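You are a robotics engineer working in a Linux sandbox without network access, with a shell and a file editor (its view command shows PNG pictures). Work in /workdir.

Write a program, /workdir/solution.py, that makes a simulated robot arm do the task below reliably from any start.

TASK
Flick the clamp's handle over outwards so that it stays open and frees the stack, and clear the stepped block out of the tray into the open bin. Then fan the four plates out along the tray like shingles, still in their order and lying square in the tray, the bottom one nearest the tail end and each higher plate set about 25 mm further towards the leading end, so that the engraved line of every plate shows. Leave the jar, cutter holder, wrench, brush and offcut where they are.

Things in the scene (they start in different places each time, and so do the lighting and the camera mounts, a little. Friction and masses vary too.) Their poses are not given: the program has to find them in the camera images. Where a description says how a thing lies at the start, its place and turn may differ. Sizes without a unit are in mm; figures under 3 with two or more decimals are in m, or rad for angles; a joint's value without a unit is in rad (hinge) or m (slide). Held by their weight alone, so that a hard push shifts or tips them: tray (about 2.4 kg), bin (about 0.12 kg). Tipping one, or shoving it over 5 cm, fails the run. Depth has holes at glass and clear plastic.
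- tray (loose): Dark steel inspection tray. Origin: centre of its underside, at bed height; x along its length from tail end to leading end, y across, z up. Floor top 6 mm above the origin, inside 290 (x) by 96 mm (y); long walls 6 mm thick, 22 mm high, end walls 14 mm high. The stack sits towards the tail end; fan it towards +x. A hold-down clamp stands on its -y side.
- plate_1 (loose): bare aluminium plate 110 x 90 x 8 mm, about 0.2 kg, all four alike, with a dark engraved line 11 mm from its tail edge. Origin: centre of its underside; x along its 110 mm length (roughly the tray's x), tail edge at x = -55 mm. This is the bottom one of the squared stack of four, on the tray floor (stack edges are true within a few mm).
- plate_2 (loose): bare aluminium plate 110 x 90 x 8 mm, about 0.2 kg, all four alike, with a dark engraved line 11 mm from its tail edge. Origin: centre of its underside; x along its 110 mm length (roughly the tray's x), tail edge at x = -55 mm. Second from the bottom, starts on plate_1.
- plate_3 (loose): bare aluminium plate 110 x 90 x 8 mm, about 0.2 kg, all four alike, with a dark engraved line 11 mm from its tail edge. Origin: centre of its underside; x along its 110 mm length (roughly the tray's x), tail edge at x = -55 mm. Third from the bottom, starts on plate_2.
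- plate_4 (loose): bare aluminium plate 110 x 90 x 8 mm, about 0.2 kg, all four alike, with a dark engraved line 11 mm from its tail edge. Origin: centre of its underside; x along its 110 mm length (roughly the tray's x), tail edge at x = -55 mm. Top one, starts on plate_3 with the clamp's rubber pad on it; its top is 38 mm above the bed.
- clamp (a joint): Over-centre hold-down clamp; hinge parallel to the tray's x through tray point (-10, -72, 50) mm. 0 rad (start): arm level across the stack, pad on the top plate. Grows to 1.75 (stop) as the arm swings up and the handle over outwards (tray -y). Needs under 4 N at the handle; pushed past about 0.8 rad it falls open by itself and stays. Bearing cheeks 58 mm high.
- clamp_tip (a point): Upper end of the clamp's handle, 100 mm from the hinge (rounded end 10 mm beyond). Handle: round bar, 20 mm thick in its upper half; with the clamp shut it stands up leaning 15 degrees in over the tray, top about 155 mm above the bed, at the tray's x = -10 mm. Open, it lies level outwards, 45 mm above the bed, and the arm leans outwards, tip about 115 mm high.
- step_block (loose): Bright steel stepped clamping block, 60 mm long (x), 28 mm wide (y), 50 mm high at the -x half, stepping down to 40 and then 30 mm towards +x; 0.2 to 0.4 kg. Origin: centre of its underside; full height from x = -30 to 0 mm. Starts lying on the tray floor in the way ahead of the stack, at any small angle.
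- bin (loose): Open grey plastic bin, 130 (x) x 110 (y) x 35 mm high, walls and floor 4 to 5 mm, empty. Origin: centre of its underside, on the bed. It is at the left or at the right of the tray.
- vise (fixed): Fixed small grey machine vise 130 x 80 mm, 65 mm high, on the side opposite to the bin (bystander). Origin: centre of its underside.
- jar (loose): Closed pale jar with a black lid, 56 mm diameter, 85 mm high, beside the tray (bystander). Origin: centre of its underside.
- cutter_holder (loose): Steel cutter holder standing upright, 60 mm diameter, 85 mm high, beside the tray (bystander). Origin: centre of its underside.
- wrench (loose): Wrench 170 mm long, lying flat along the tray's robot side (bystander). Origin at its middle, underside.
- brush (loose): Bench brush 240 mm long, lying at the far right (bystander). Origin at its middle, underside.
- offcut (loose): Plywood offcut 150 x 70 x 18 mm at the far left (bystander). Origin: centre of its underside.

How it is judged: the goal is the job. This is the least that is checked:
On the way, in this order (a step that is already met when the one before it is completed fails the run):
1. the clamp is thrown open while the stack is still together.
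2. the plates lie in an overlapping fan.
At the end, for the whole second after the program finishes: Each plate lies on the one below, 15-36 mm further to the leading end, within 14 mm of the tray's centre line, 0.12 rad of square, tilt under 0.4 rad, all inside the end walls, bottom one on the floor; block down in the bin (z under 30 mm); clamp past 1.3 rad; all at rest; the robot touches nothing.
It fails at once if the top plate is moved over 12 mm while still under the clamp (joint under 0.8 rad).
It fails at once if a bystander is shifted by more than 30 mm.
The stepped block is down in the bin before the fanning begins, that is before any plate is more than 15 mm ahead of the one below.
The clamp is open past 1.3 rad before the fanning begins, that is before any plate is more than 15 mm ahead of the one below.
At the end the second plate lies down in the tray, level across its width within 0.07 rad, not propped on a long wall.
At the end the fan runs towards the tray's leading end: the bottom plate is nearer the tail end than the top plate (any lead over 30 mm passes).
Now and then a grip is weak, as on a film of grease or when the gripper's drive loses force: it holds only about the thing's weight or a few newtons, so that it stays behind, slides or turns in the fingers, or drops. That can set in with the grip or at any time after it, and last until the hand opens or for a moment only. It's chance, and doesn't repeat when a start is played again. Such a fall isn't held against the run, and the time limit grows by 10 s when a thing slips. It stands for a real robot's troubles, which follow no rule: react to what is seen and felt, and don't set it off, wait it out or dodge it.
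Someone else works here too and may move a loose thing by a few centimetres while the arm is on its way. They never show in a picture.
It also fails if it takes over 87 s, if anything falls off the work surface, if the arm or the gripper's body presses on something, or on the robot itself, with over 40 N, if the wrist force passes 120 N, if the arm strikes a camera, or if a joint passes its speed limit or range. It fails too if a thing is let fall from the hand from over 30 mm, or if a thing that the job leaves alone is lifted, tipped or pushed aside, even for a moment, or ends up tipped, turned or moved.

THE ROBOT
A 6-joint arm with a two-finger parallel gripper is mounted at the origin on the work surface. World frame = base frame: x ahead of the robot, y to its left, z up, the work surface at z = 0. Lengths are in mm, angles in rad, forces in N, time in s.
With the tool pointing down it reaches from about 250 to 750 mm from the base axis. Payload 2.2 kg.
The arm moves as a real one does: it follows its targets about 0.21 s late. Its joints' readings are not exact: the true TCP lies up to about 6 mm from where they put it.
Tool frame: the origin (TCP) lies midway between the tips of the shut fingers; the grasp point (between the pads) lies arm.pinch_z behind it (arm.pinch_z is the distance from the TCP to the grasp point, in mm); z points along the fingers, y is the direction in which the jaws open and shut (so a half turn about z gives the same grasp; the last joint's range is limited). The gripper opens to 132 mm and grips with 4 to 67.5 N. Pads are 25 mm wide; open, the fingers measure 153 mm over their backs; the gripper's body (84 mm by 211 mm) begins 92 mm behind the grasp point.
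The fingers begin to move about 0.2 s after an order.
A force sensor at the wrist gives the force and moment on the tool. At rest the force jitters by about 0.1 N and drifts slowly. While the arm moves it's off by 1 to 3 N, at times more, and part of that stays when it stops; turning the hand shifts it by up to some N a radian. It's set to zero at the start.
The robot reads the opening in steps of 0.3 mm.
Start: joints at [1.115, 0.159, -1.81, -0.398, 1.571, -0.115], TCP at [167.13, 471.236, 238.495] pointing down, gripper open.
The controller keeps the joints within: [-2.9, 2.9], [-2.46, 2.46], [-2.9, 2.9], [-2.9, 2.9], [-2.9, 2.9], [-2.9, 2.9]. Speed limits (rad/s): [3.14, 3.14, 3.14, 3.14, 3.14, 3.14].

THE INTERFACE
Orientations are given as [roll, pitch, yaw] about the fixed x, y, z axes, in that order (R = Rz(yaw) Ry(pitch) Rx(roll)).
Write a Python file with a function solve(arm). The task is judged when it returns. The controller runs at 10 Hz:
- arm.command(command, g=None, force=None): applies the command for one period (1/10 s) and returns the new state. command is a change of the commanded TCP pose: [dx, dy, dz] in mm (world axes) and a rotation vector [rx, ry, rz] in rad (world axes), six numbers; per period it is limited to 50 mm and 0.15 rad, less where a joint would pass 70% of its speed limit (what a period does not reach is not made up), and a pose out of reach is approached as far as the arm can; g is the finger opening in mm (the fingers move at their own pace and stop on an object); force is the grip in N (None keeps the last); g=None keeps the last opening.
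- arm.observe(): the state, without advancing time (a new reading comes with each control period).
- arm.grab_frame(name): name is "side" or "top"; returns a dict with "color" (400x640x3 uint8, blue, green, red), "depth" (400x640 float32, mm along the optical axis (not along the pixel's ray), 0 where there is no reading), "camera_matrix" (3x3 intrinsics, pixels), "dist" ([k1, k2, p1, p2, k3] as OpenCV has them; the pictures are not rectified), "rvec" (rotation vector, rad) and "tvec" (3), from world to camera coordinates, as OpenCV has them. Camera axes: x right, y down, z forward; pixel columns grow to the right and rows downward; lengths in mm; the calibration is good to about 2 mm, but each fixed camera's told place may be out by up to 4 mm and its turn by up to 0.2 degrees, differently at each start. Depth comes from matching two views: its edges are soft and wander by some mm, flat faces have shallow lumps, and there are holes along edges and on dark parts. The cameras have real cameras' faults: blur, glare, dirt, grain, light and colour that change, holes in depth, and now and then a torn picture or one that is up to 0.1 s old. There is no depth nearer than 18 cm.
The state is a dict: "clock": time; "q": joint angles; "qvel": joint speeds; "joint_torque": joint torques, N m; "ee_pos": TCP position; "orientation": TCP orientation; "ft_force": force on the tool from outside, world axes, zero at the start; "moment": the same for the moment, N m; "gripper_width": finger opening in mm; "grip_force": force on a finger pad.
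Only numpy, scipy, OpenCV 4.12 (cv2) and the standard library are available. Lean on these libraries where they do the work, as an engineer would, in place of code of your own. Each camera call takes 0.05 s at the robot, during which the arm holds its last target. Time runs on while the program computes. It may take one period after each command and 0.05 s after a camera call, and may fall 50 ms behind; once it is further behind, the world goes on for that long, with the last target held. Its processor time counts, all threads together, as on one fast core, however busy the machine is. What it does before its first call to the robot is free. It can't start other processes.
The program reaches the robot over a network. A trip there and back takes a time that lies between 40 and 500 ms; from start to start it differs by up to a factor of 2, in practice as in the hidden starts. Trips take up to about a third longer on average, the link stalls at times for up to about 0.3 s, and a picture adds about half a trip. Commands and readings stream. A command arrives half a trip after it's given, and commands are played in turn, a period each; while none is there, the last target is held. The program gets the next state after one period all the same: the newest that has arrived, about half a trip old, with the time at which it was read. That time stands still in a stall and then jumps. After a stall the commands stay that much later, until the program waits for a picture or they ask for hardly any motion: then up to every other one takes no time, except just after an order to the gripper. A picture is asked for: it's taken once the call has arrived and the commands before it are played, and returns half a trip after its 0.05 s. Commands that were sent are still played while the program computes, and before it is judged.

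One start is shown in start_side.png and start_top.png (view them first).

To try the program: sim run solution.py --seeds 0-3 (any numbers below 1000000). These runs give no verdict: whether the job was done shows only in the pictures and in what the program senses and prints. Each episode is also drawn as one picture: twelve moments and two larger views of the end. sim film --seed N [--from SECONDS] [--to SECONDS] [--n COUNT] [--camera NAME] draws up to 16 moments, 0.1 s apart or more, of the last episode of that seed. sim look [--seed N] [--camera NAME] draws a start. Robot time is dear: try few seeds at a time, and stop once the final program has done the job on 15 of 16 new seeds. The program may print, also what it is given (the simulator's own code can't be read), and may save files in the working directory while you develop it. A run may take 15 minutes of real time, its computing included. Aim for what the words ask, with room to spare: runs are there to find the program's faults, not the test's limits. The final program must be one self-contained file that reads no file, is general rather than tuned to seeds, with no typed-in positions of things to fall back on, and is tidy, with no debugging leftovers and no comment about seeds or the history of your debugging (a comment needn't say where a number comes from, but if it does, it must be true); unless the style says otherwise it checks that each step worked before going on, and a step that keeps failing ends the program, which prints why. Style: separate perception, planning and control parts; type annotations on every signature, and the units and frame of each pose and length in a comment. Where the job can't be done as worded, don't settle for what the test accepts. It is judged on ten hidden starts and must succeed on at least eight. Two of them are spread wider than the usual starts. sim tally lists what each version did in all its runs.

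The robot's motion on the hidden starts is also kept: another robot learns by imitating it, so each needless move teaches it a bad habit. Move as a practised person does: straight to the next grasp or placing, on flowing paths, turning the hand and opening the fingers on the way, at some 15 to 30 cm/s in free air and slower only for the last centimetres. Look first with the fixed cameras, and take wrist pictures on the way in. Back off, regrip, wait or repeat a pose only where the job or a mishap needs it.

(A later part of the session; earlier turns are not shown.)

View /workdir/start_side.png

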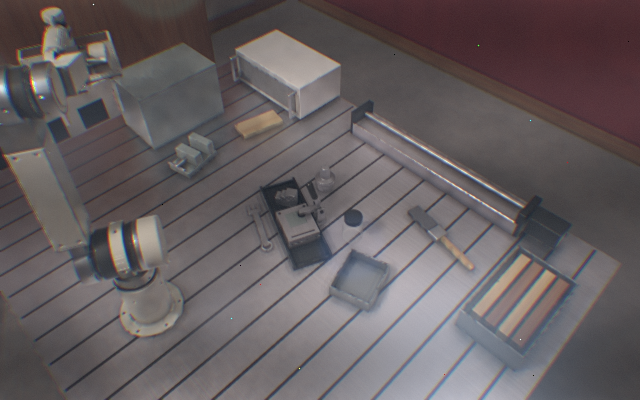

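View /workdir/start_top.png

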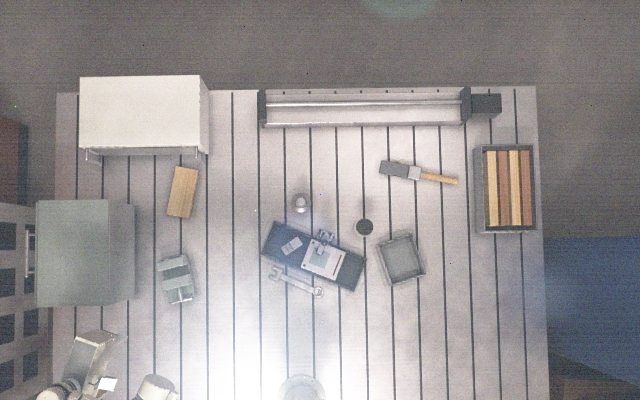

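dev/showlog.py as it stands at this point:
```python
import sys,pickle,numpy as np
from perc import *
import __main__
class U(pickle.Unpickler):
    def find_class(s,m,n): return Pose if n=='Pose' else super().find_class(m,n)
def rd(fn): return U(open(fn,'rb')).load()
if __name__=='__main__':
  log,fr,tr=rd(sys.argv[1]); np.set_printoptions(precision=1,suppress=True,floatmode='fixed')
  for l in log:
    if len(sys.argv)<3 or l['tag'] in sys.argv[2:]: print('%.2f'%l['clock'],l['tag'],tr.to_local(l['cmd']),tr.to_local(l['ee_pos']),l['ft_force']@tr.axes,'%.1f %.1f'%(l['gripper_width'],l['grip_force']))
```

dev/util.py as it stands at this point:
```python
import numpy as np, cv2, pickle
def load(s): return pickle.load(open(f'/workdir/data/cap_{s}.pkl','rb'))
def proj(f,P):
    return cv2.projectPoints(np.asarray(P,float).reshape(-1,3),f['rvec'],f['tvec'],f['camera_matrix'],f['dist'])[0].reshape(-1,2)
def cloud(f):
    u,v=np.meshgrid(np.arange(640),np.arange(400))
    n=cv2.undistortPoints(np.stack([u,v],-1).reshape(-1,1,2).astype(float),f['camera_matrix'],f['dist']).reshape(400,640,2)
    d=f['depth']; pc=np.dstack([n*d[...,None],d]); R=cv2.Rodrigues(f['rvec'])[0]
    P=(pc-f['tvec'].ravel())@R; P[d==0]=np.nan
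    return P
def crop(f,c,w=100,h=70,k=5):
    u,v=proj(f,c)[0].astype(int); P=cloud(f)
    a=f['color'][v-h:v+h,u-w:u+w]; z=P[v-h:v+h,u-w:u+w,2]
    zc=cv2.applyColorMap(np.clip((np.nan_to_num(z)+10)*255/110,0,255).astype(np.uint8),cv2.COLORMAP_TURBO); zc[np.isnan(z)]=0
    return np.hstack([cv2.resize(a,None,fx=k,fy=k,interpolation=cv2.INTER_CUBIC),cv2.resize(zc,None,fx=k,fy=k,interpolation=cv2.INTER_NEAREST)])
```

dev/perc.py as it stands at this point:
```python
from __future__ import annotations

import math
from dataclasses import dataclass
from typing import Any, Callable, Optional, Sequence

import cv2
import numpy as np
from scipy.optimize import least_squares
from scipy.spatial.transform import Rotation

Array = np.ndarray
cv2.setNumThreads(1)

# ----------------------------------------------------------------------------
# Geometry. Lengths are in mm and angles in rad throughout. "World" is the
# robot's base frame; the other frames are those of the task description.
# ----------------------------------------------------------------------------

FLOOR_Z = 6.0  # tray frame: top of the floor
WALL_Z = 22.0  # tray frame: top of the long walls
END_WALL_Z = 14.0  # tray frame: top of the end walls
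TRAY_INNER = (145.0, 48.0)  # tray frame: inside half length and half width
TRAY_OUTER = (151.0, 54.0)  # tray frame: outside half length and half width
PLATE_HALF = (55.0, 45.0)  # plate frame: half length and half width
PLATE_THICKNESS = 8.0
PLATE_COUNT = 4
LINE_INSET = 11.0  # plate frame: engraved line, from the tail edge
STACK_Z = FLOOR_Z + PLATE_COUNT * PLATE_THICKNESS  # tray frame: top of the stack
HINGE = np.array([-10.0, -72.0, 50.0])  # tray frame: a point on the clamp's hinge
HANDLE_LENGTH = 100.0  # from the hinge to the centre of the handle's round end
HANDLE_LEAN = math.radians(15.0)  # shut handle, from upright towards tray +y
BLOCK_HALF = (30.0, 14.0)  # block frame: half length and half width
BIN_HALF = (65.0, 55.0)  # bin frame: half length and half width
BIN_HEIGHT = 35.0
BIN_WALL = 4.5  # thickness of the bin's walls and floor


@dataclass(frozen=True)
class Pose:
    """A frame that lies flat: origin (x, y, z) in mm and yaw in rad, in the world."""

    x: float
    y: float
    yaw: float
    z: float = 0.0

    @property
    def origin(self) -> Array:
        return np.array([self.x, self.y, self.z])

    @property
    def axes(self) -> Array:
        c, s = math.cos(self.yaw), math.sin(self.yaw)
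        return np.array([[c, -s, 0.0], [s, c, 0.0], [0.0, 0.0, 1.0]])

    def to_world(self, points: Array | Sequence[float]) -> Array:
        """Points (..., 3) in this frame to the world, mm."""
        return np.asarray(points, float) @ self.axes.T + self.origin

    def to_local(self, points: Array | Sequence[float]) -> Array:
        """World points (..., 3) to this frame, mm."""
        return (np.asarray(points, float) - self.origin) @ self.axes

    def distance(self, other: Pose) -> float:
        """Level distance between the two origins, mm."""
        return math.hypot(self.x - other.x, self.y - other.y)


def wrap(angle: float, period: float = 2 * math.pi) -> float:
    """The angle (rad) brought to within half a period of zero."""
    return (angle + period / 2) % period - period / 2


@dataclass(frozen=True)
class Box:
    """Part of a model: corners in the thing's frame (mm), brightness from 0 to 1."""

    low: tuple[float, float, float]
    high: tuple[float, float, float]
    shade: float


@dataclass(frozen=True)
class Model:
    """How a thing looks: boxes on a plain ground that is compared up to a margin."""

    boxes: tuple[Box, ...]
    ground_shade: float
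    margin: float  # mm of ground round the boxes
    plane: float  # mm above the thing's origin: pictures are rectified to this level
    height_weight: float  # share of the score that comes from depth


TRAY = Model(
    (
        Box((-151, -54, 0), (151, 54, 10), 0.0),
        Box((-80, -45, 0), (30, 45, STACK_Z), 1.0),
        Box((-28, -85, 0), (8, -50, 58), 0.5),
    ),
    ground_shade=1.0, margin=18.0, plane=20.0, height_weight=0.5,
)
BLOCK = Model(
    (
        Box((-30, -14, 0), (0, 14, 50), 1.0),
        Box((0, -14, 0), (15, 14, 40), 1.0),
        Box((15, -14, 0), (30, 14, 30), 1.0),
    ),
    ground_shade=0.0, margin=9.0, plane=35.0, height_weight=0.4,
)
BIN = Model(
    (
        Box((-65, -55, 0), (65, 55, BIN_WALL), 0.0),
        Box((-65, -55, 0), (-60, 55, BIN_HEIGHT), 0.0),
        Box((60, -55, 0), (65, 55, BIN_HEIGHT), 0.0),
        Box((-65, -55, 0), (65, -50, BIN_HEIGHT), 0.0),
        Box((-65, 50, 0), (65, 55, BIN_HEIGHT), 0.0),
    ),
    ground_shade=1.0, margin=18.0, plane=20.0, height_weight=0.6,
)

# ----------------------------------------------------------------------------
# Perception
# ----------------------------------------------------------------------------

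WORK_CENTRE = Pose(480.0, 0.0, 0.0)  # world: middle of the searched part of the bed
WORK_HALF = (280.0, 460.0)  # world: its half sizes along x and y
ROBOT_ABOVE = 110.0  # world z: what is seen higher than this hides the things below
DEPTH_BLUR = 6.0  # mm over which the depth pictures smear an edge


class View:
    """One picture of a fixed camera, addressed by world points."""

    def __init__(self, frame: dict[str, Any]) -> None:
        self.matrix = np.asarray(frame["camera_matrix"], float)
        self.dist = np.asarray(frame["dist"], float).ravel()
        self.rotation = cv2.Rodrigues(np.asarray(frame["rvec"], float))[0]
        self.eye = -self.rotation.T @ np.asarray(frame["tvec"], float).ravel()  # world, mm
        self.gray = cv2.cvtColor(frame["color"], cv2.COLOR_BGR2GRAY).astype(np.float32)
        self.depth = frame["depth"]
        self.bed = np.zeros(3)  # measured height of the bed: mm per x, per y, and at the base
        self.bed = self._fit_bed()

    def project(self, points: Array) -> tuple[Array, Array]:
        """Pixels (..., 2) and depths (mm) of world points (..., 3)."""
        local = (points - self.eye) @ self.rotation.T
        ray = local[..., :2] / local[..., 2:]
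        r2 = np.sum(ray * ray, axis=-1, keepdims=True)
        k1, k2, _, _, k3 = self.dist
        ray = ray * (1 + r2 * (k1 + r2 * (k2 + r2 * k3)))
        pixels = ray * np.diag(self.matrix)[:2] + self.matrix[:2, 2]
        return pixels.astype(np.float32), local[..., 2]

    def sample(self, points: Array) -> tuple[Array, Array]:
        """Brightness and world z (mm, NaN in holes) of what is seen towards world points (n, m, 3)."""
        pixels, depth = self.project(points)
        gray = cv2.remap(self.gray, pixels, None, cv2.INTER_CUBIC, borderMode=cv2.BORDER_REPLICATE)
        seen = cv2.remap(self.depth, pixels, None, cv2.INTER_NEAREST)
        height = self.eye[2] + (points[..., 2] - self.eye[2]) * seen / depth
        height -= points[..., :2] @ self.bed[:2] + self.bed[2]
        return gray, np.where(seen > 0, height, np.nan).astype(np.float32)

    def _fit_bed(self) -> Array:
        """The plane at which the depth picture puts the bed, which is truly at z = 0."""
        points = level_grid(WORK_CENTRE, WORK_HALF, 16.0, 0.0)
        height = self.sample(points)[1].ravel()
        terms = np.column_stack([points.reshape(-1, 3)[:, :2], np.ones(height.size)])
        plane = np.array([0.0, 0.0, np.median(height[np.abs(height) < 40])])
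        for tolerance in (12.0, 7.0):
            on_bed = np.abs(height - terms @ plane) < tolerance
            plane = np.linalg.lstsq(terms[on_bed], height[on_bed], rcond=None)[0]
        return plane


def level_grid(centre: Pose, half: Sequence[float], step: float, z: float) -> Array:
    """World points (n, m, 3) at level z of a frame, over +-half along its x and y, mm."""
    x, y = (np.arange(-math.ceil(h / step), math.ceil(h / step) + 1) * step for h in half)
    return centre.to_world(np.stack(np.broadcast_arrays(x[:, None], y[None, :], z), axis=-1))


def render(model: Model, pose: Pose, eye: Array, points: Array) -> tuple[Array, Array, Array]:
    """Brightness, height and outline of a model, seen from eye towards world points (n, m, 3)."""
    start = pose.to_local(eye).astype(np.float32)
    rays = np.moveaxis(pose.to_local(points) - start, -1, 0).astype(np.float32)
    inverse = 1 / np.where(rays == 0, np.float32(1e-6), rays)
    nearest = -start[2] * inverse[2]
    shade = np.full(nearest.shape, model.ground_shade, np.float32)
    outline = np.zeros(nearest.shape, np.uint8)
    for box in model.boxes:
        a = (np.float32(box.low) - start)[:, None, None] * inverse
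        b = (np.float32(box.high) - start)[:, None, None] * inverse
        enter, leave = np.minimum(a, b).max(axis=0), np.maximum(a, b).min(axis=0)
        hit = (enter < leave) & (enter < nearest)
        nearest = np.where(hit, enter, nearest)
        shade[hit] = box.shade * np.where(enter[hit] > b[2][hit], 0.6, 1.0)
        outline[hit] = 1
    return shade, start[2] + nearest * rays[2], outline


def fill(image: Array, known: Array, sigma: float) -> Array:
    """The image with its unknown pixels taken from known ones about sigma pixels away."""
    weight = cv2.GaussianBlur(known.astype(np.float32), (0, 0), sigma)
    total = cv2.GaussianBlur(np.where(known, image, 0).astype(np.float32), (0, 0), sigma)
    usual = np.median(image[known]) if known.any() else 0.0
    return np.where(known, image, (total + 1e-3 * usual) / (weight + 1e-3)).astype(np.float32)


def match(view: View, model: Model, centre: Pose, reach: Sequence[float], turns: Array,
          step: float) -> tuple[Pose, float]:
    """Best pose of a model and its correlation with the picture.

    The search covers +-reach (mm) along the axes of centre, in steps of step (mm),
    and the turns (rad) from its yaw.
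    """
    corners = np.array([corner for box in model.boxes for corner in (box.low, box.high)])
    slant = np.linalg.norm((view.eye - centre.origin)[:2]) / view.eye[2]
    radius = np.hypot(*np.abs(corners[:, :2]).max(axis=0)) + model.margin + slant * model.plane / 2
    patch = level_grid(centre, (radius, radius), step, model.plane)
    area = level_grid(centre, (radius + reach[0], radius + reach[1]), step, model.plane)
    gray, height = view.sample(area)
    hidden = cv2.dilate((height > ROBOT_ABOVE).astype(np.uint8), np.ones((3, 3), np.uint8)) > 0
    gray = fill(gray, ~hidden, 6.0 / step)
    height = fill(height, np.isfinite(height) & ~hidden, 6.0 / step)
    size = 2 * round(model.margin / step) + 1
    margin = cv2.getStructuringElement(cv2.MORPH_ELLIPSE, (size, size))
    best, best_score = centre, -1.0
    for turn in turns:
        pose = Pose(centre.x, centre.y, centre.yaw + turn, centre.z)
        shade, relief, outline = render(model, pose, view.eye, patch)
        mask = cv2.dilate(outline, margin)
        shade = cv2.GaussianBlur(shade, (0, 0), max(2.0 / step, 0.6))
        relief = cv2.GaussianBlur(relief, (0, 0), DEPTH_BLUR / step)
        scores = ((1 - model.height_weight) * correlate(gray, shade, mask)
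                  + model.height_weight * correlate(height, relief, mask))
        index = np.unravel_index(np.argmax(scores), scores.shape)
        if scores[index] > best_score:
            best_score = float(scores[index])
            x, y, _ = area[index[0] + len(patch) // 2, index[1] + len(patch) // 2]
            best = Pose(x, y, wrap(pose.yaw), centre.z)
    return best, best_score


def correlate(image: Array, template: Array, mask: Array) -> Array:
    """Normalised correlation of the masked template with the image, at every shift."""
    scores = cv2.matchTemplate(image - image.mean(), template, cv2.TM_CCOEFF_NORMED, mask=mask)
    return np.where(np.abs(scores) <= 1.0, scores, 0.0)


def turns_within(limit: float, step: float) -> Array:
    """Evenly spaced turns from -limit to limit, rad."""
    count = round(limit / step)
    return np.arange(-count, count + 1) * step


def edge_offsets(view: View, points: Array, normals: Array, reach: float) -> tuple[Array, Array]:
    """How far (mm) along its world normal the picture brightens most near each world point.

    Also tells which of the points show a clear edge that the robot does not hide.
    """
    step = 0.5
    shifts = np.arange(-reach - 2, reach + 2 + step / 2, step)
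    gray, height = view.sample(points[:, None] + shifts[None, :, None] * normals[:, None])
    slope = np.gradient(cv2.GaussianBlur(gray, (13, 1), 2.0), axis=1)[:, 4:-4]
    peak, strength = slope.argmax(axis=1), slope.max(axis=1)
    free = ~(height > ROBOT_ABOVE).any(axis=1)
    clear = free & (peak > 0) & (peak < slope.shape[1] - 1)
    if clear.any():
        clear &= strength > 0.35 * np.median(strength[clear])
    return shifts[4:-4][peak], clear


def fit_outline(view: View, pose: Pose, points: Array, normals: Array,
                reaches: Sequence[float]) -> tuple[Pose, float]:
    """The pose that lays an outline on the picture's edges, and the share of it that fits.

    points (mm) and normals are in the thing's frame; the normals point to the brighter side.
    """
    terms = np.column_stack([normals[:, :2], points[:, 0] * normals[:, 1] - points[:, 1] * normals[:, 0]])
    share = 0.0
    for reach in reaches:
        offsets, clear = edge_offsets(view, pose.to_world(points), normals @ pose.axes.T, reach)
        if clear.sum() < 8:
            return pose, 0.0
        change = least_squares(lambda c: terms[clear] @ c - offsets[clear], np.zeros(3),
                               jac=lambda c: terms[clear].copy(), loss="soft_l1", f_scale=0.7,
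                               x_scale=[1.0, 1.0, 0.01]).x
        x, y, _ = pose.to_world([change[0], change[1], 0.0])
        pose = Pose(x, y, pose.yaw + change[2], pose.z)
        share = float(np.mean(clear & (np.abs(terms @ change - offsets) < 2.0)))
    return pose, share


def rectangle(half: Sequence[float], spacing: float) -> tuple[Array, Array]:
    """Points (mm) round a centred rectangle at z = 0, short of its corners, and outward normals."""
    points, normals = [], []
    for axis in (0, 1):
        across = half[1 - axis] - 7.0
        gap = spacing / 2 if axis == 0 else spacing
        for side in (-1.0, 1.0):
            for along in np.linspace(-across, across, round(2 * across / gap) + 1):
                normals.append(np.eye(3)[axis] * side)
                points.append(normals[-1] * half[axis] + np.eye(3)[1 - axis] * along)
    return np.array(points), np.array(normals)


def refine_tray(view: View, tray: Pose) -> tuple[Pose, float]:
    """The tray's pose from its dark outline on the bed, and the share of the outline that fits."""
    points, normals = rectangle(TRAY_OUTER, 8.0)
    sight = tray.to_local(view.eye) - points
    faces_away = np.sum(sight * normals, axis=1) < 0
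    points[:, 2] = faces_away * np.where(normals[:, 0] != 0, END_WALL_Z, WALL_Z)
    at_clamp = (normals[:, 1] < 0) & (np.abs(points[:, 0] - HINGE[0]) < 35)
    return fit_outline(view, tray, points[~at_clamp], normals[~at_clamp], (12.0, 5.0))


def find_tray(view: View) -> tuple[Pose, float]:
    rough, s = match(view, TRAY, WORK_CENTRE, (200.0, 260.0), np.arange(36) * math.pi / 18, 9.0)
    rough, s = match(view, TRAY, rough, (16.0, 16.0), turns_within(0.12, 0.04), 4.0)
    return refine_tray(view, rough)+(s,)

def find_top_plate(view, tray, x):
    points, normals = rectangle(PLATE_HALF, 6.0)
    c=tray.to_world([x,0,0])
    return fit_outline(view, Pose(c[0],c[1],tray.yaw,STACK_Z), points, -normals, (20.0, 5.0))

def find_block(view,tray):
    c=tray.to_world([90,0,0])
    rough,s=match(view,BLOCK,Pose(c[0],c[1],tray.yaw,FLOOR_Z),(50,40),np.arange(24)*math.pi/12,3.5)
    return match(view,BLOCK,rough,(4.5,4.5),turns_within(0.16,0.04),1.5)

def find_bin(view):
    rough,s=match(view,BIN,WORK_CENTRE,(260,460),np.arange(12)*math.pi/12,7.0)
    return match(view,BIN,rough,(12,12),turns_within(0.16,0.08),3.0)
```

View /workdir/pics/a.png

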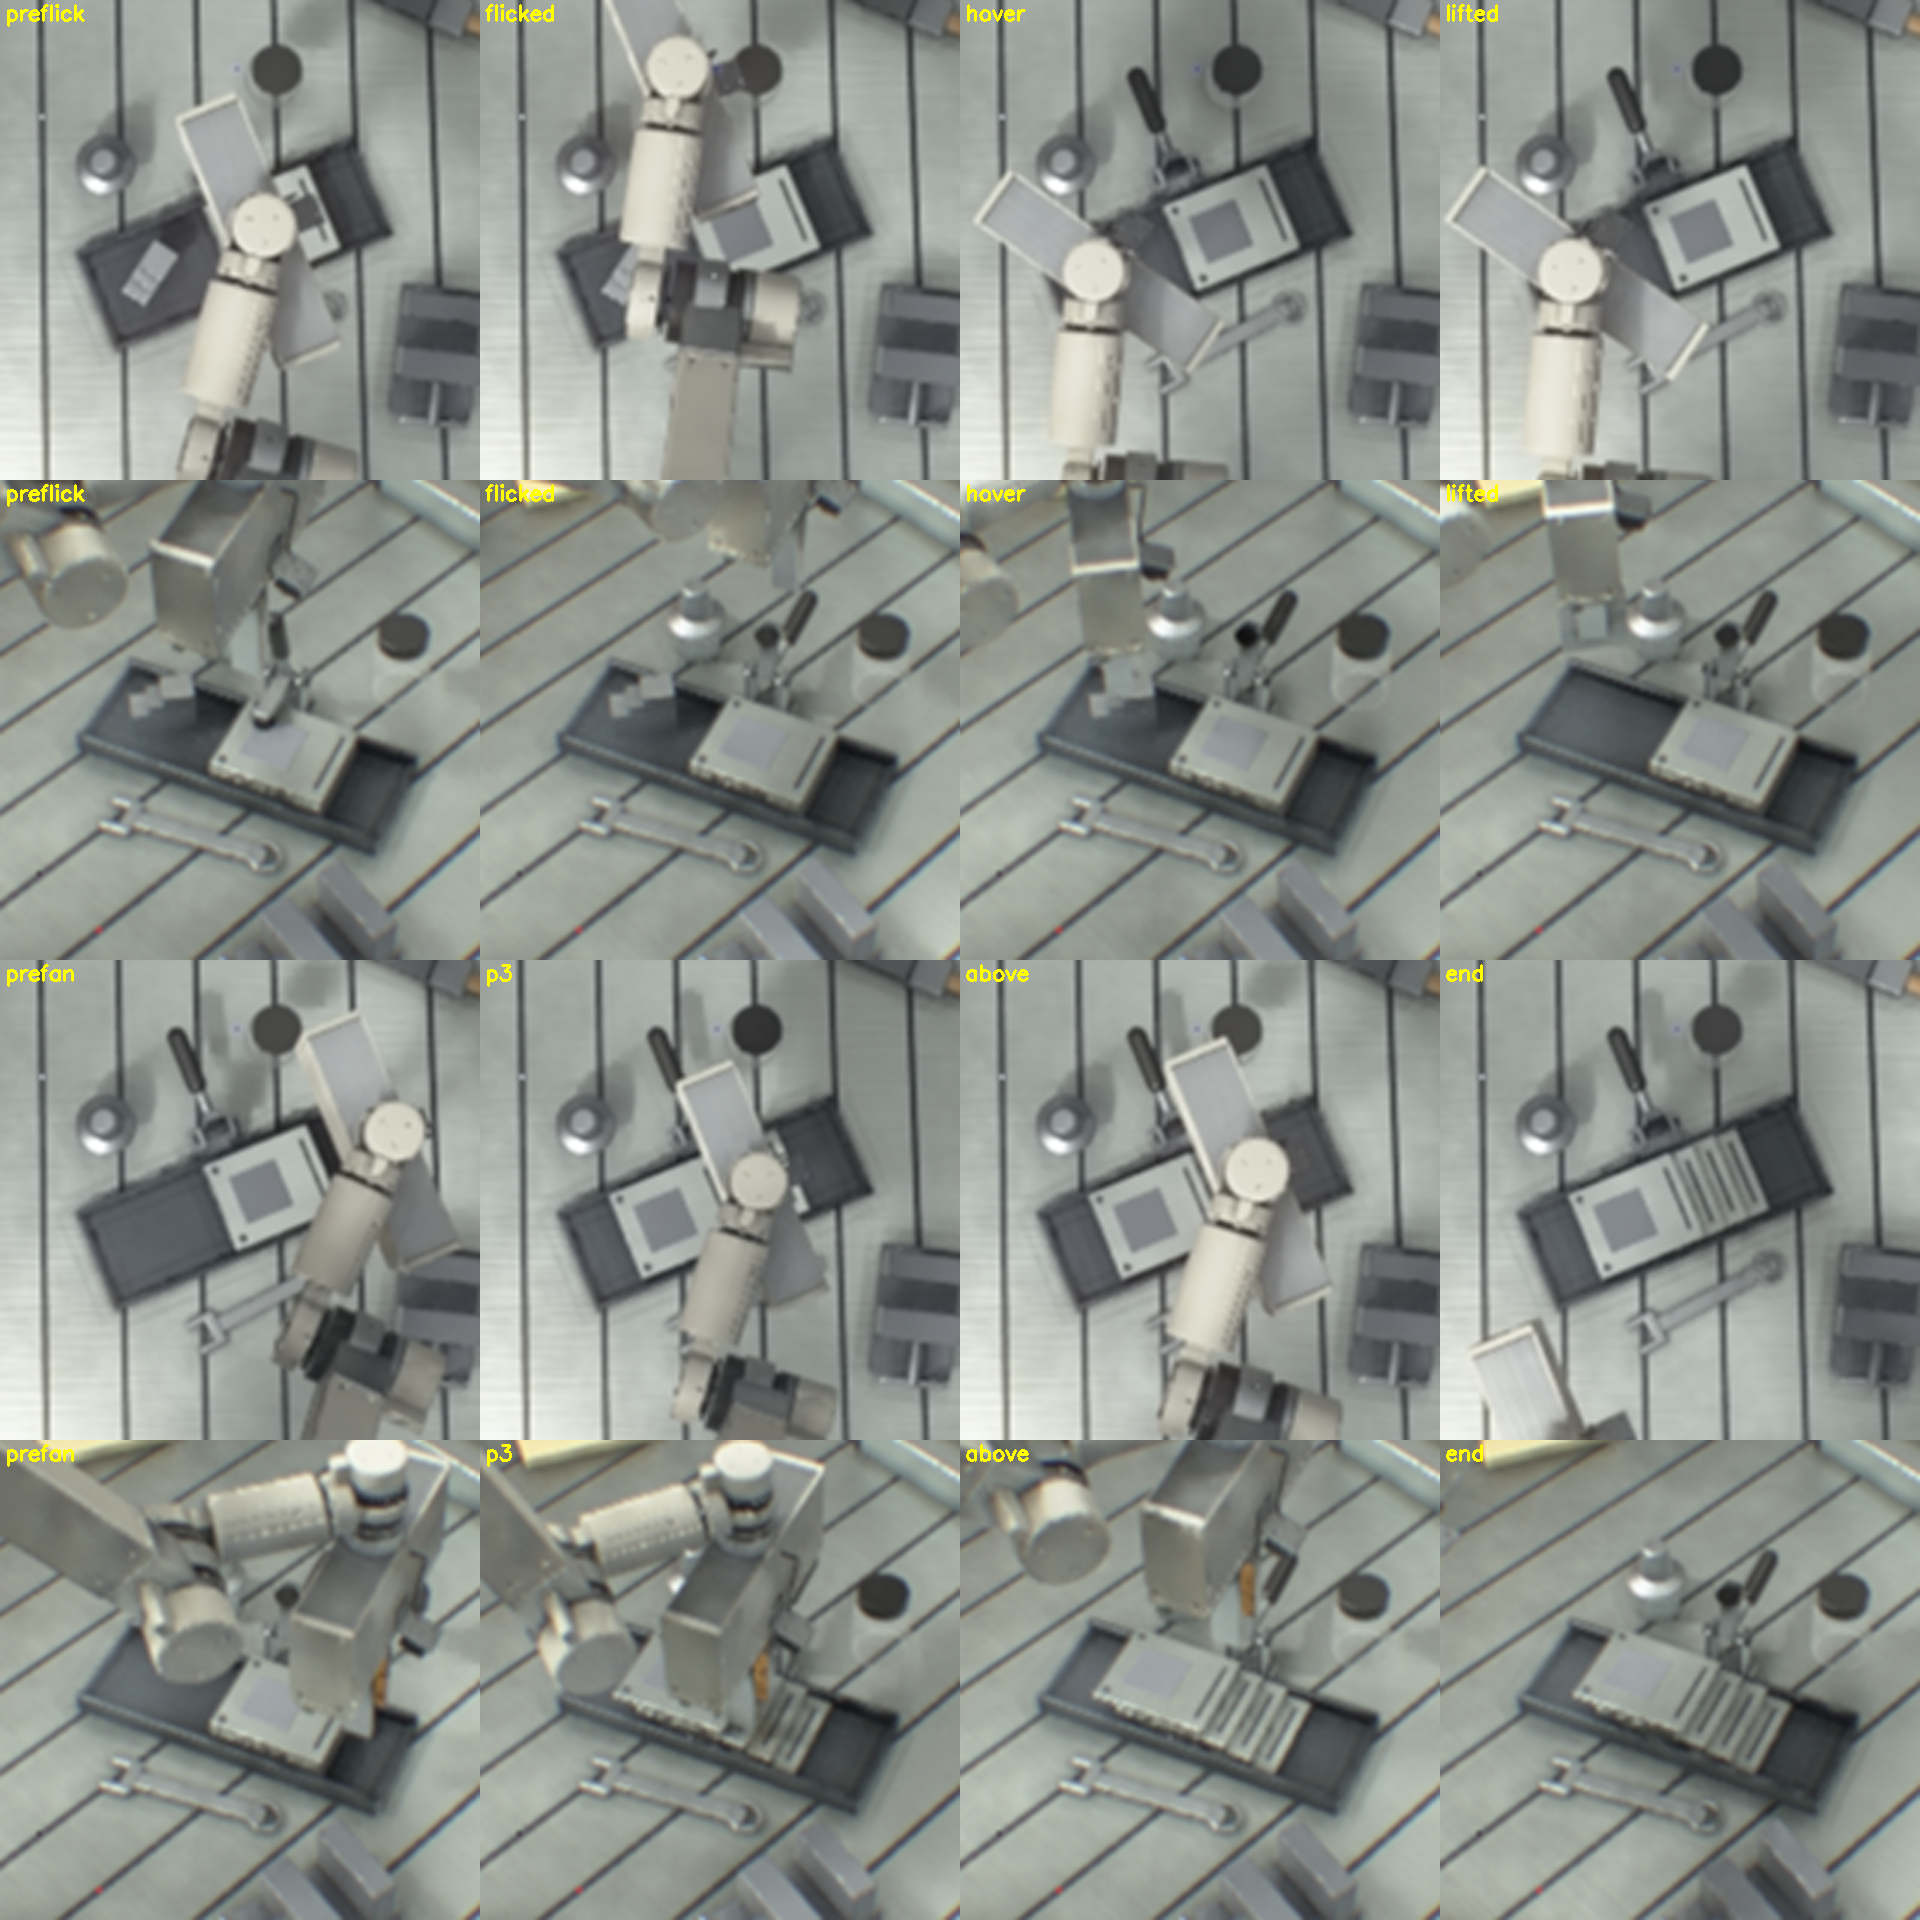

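```bash
cd /workdir/dev; cat > t2.py <<'E'
from showlog import *
log,fr,tr=rd('../data/proto_1.pkl')
for f in fr[:4]: print(f['state']['clock'],f['state']['ee_pos'],f['state']['orientation'])
for l in log[:3]: print(l['clock'],l['ee_pos'],l['cmd'])
rows=[]
for f in fr:
    if f['tag'] in('end','hover'):
        v=View(f); t,sh=refine_tray(v,tr); print(t,sh)
        g,h=v.sample(level_grid(t,(170,110),0.4,26))
        zc=cv2.applyColorMap(np.clip((np.nan_to_num(h)+10)*255/140,0,255).astype(np.uint8),cv2.COLORMAP_TURBO); zc[np.isnan(h)]=0
        rows.append(np.hstack([cv2.cvtColor(np.clip(g.T,0,255).astype(np.uint8),8),zc.transpose(1,0,2)]))
cv2.imwrite('../pics/a.png',np.vstack(rows))
E
python3 t2.py
```

View /workdir/pics/a.png

```text
0.2333 [166.90895326 470.79051    237.59826361] [-3.14133294e+00  2.16135902e-03  1.23000065e+00]
0.4917 [166.91092991 470.79110544 237.60012736] [-3.14133823e+00  2.15624033e-03  1.23000241e+00]
4.8833 [458.22983171 -79.92303016 140.9329539 ] [-3.14144154e+00 -1.34497735e-04  1.94687982e+00]
5.225 [458.5690272  -80.24718497 140.88968056] [-3.14155824e+00 -4.39340898e-05  1.94708263e+00]
1.0833 [166.9111739  470.79030359 237.60024825] [167.74684487 469.20930376 237.31929236]
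1.2167 [166.90934922 470.79151969 237.59863479] [170.18424914 464.59728216 236.50318518]
1.3167 [166.91103122 470.79139209 237.5991689 ] [174.11612026 457.1574517  235.18669111]
Pose(x=np.float64(453.9589138984937), y=np.float64(-65.30292336621139), yaw=np.float64(1.943109397415952), z=0.0) 0.5826086956521739
Pose(x=np.float64(455.81484167594994), y=np.float64(-77.03623594232305), yaw=np.float64(1.9408153649920001), z=0.0) 0.6434782608695652
Pose(x=np.float64(454.8898852910452), y=np.float64(-66.37355921321044), yaw=np.float64(1.9512172921879063), z=0.0) 0.8695652173913043
Pose(x=np.float64(456.81970331291166), y=np.float64(-78.31394981444274), yaw=np.float64(1.9477890070954953), z=0.0) 0.7043478260869566
```

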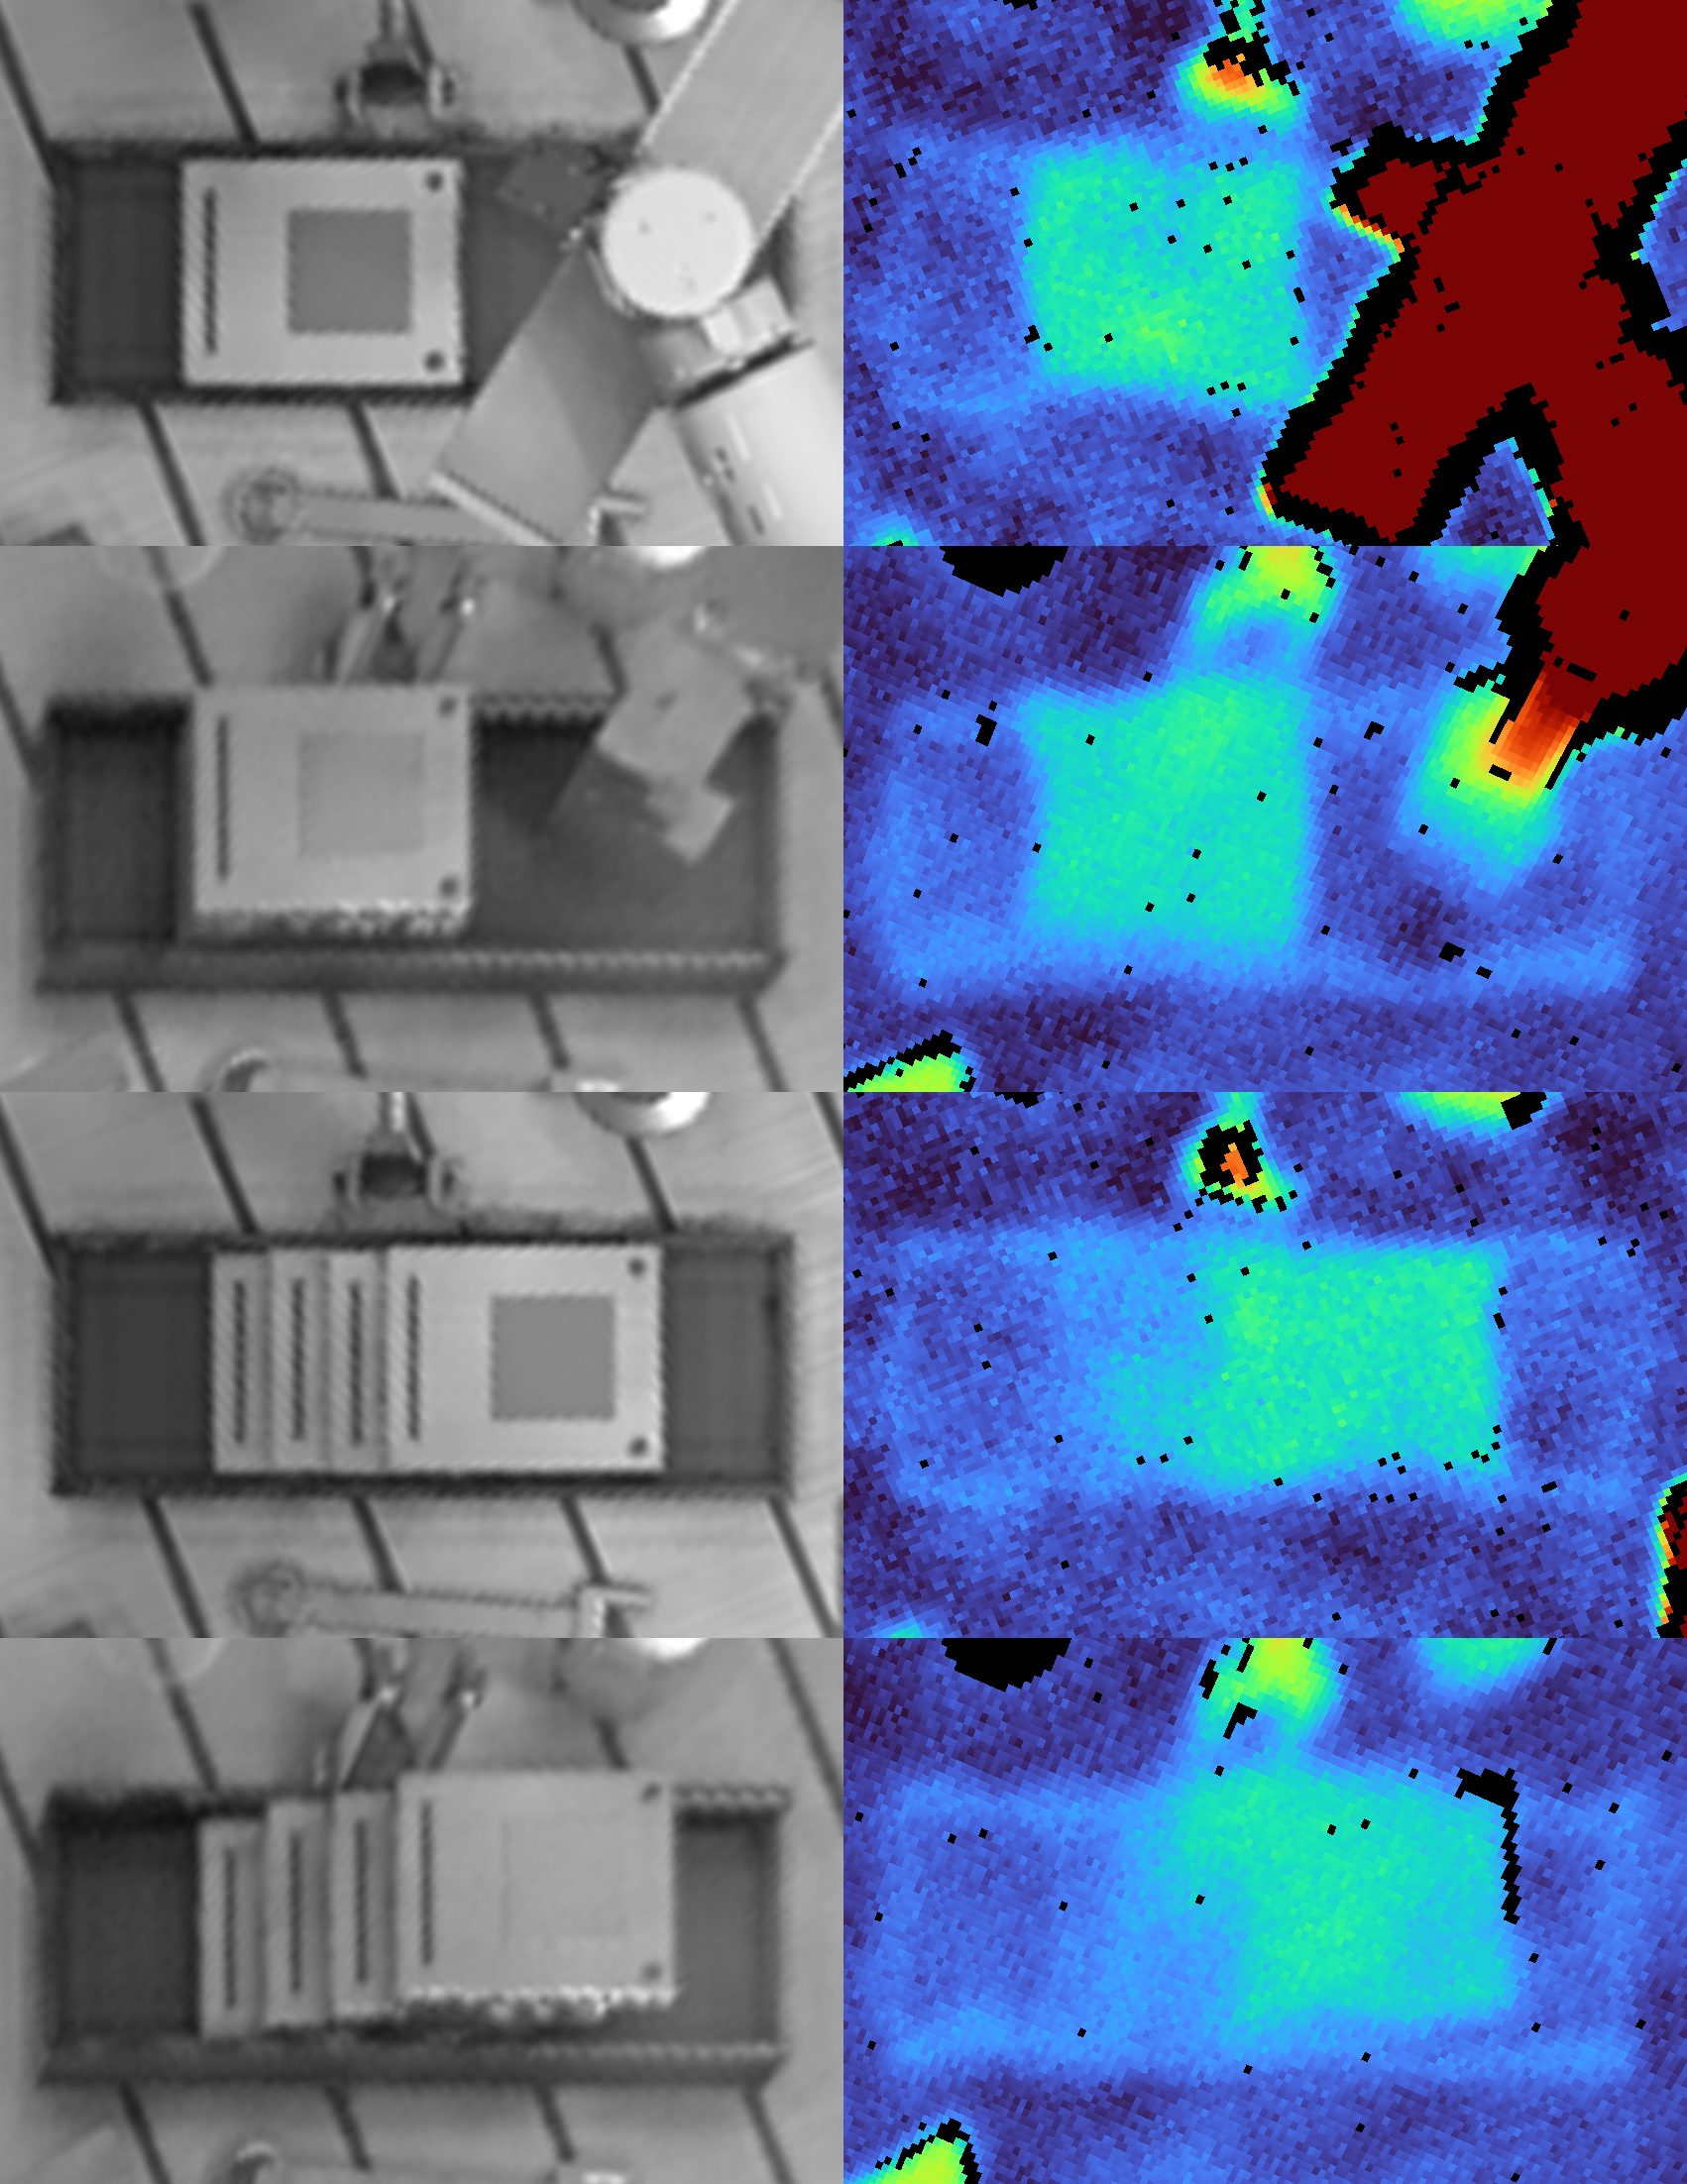

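```bash
cd /workdir/dev; python3 - <<'E'
src=open('perc.py').read()
i=src.index('def find_tray(')
open('head_old.py','w').write(src[:i])
E
cat > t3.py <<'E'
from util import *; from perc import *
# why did the bin search fail in the glare picture?
fr=load(11); T=View(fr[0]); S=View(fr[1])
for v in (T,S):
  print(match(v,BIN,Pose(340,-380,0),(60,60),turns_within(.4,.1),4.0), match(v,BIN,Pose(340,-380,0),(60,60),turns_within(.4,.1),7.0))
  print(match(v,BIN,WORK_CENTRE,(260,460),np.arange(12)*math.pi/12,7.0))
E
python3 t3.py
```

```text
(Pose(x=np.float64(352.0), y=np.float64(-376.0), yaw=np.float64(-0.20000000000000018), z=0.0), 0.5303965210914612) (Pose(x=np.float64(354.0), y=np.float64(-380.0), yaw=np.float64(-0.20000000000000018), z=0.0), 0.5291926860809326)
(Pose(x=np.float64(382.0), y=np.float64(273.0), yaw=np.float64(0.0), z=0.0), 0.48339277505874634)
(Pose(x=np.float64(360.0), y=np.float64(-380.0), yaw=np.float64(-0.20000000000000018), z=0.0), 0.7888263463973999) (Pose(x=np.float64(361.0), y=np.float64(-380.0), yaw=np.float64(-0.20000000000000018), z=0.0), 0.7976013422012329)
(Pose(x=np.float64(361.0), y=np.float64(-378.0), yaw=np.float64(2.879793265790644), z=0.0), 0.767221212387085)
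```

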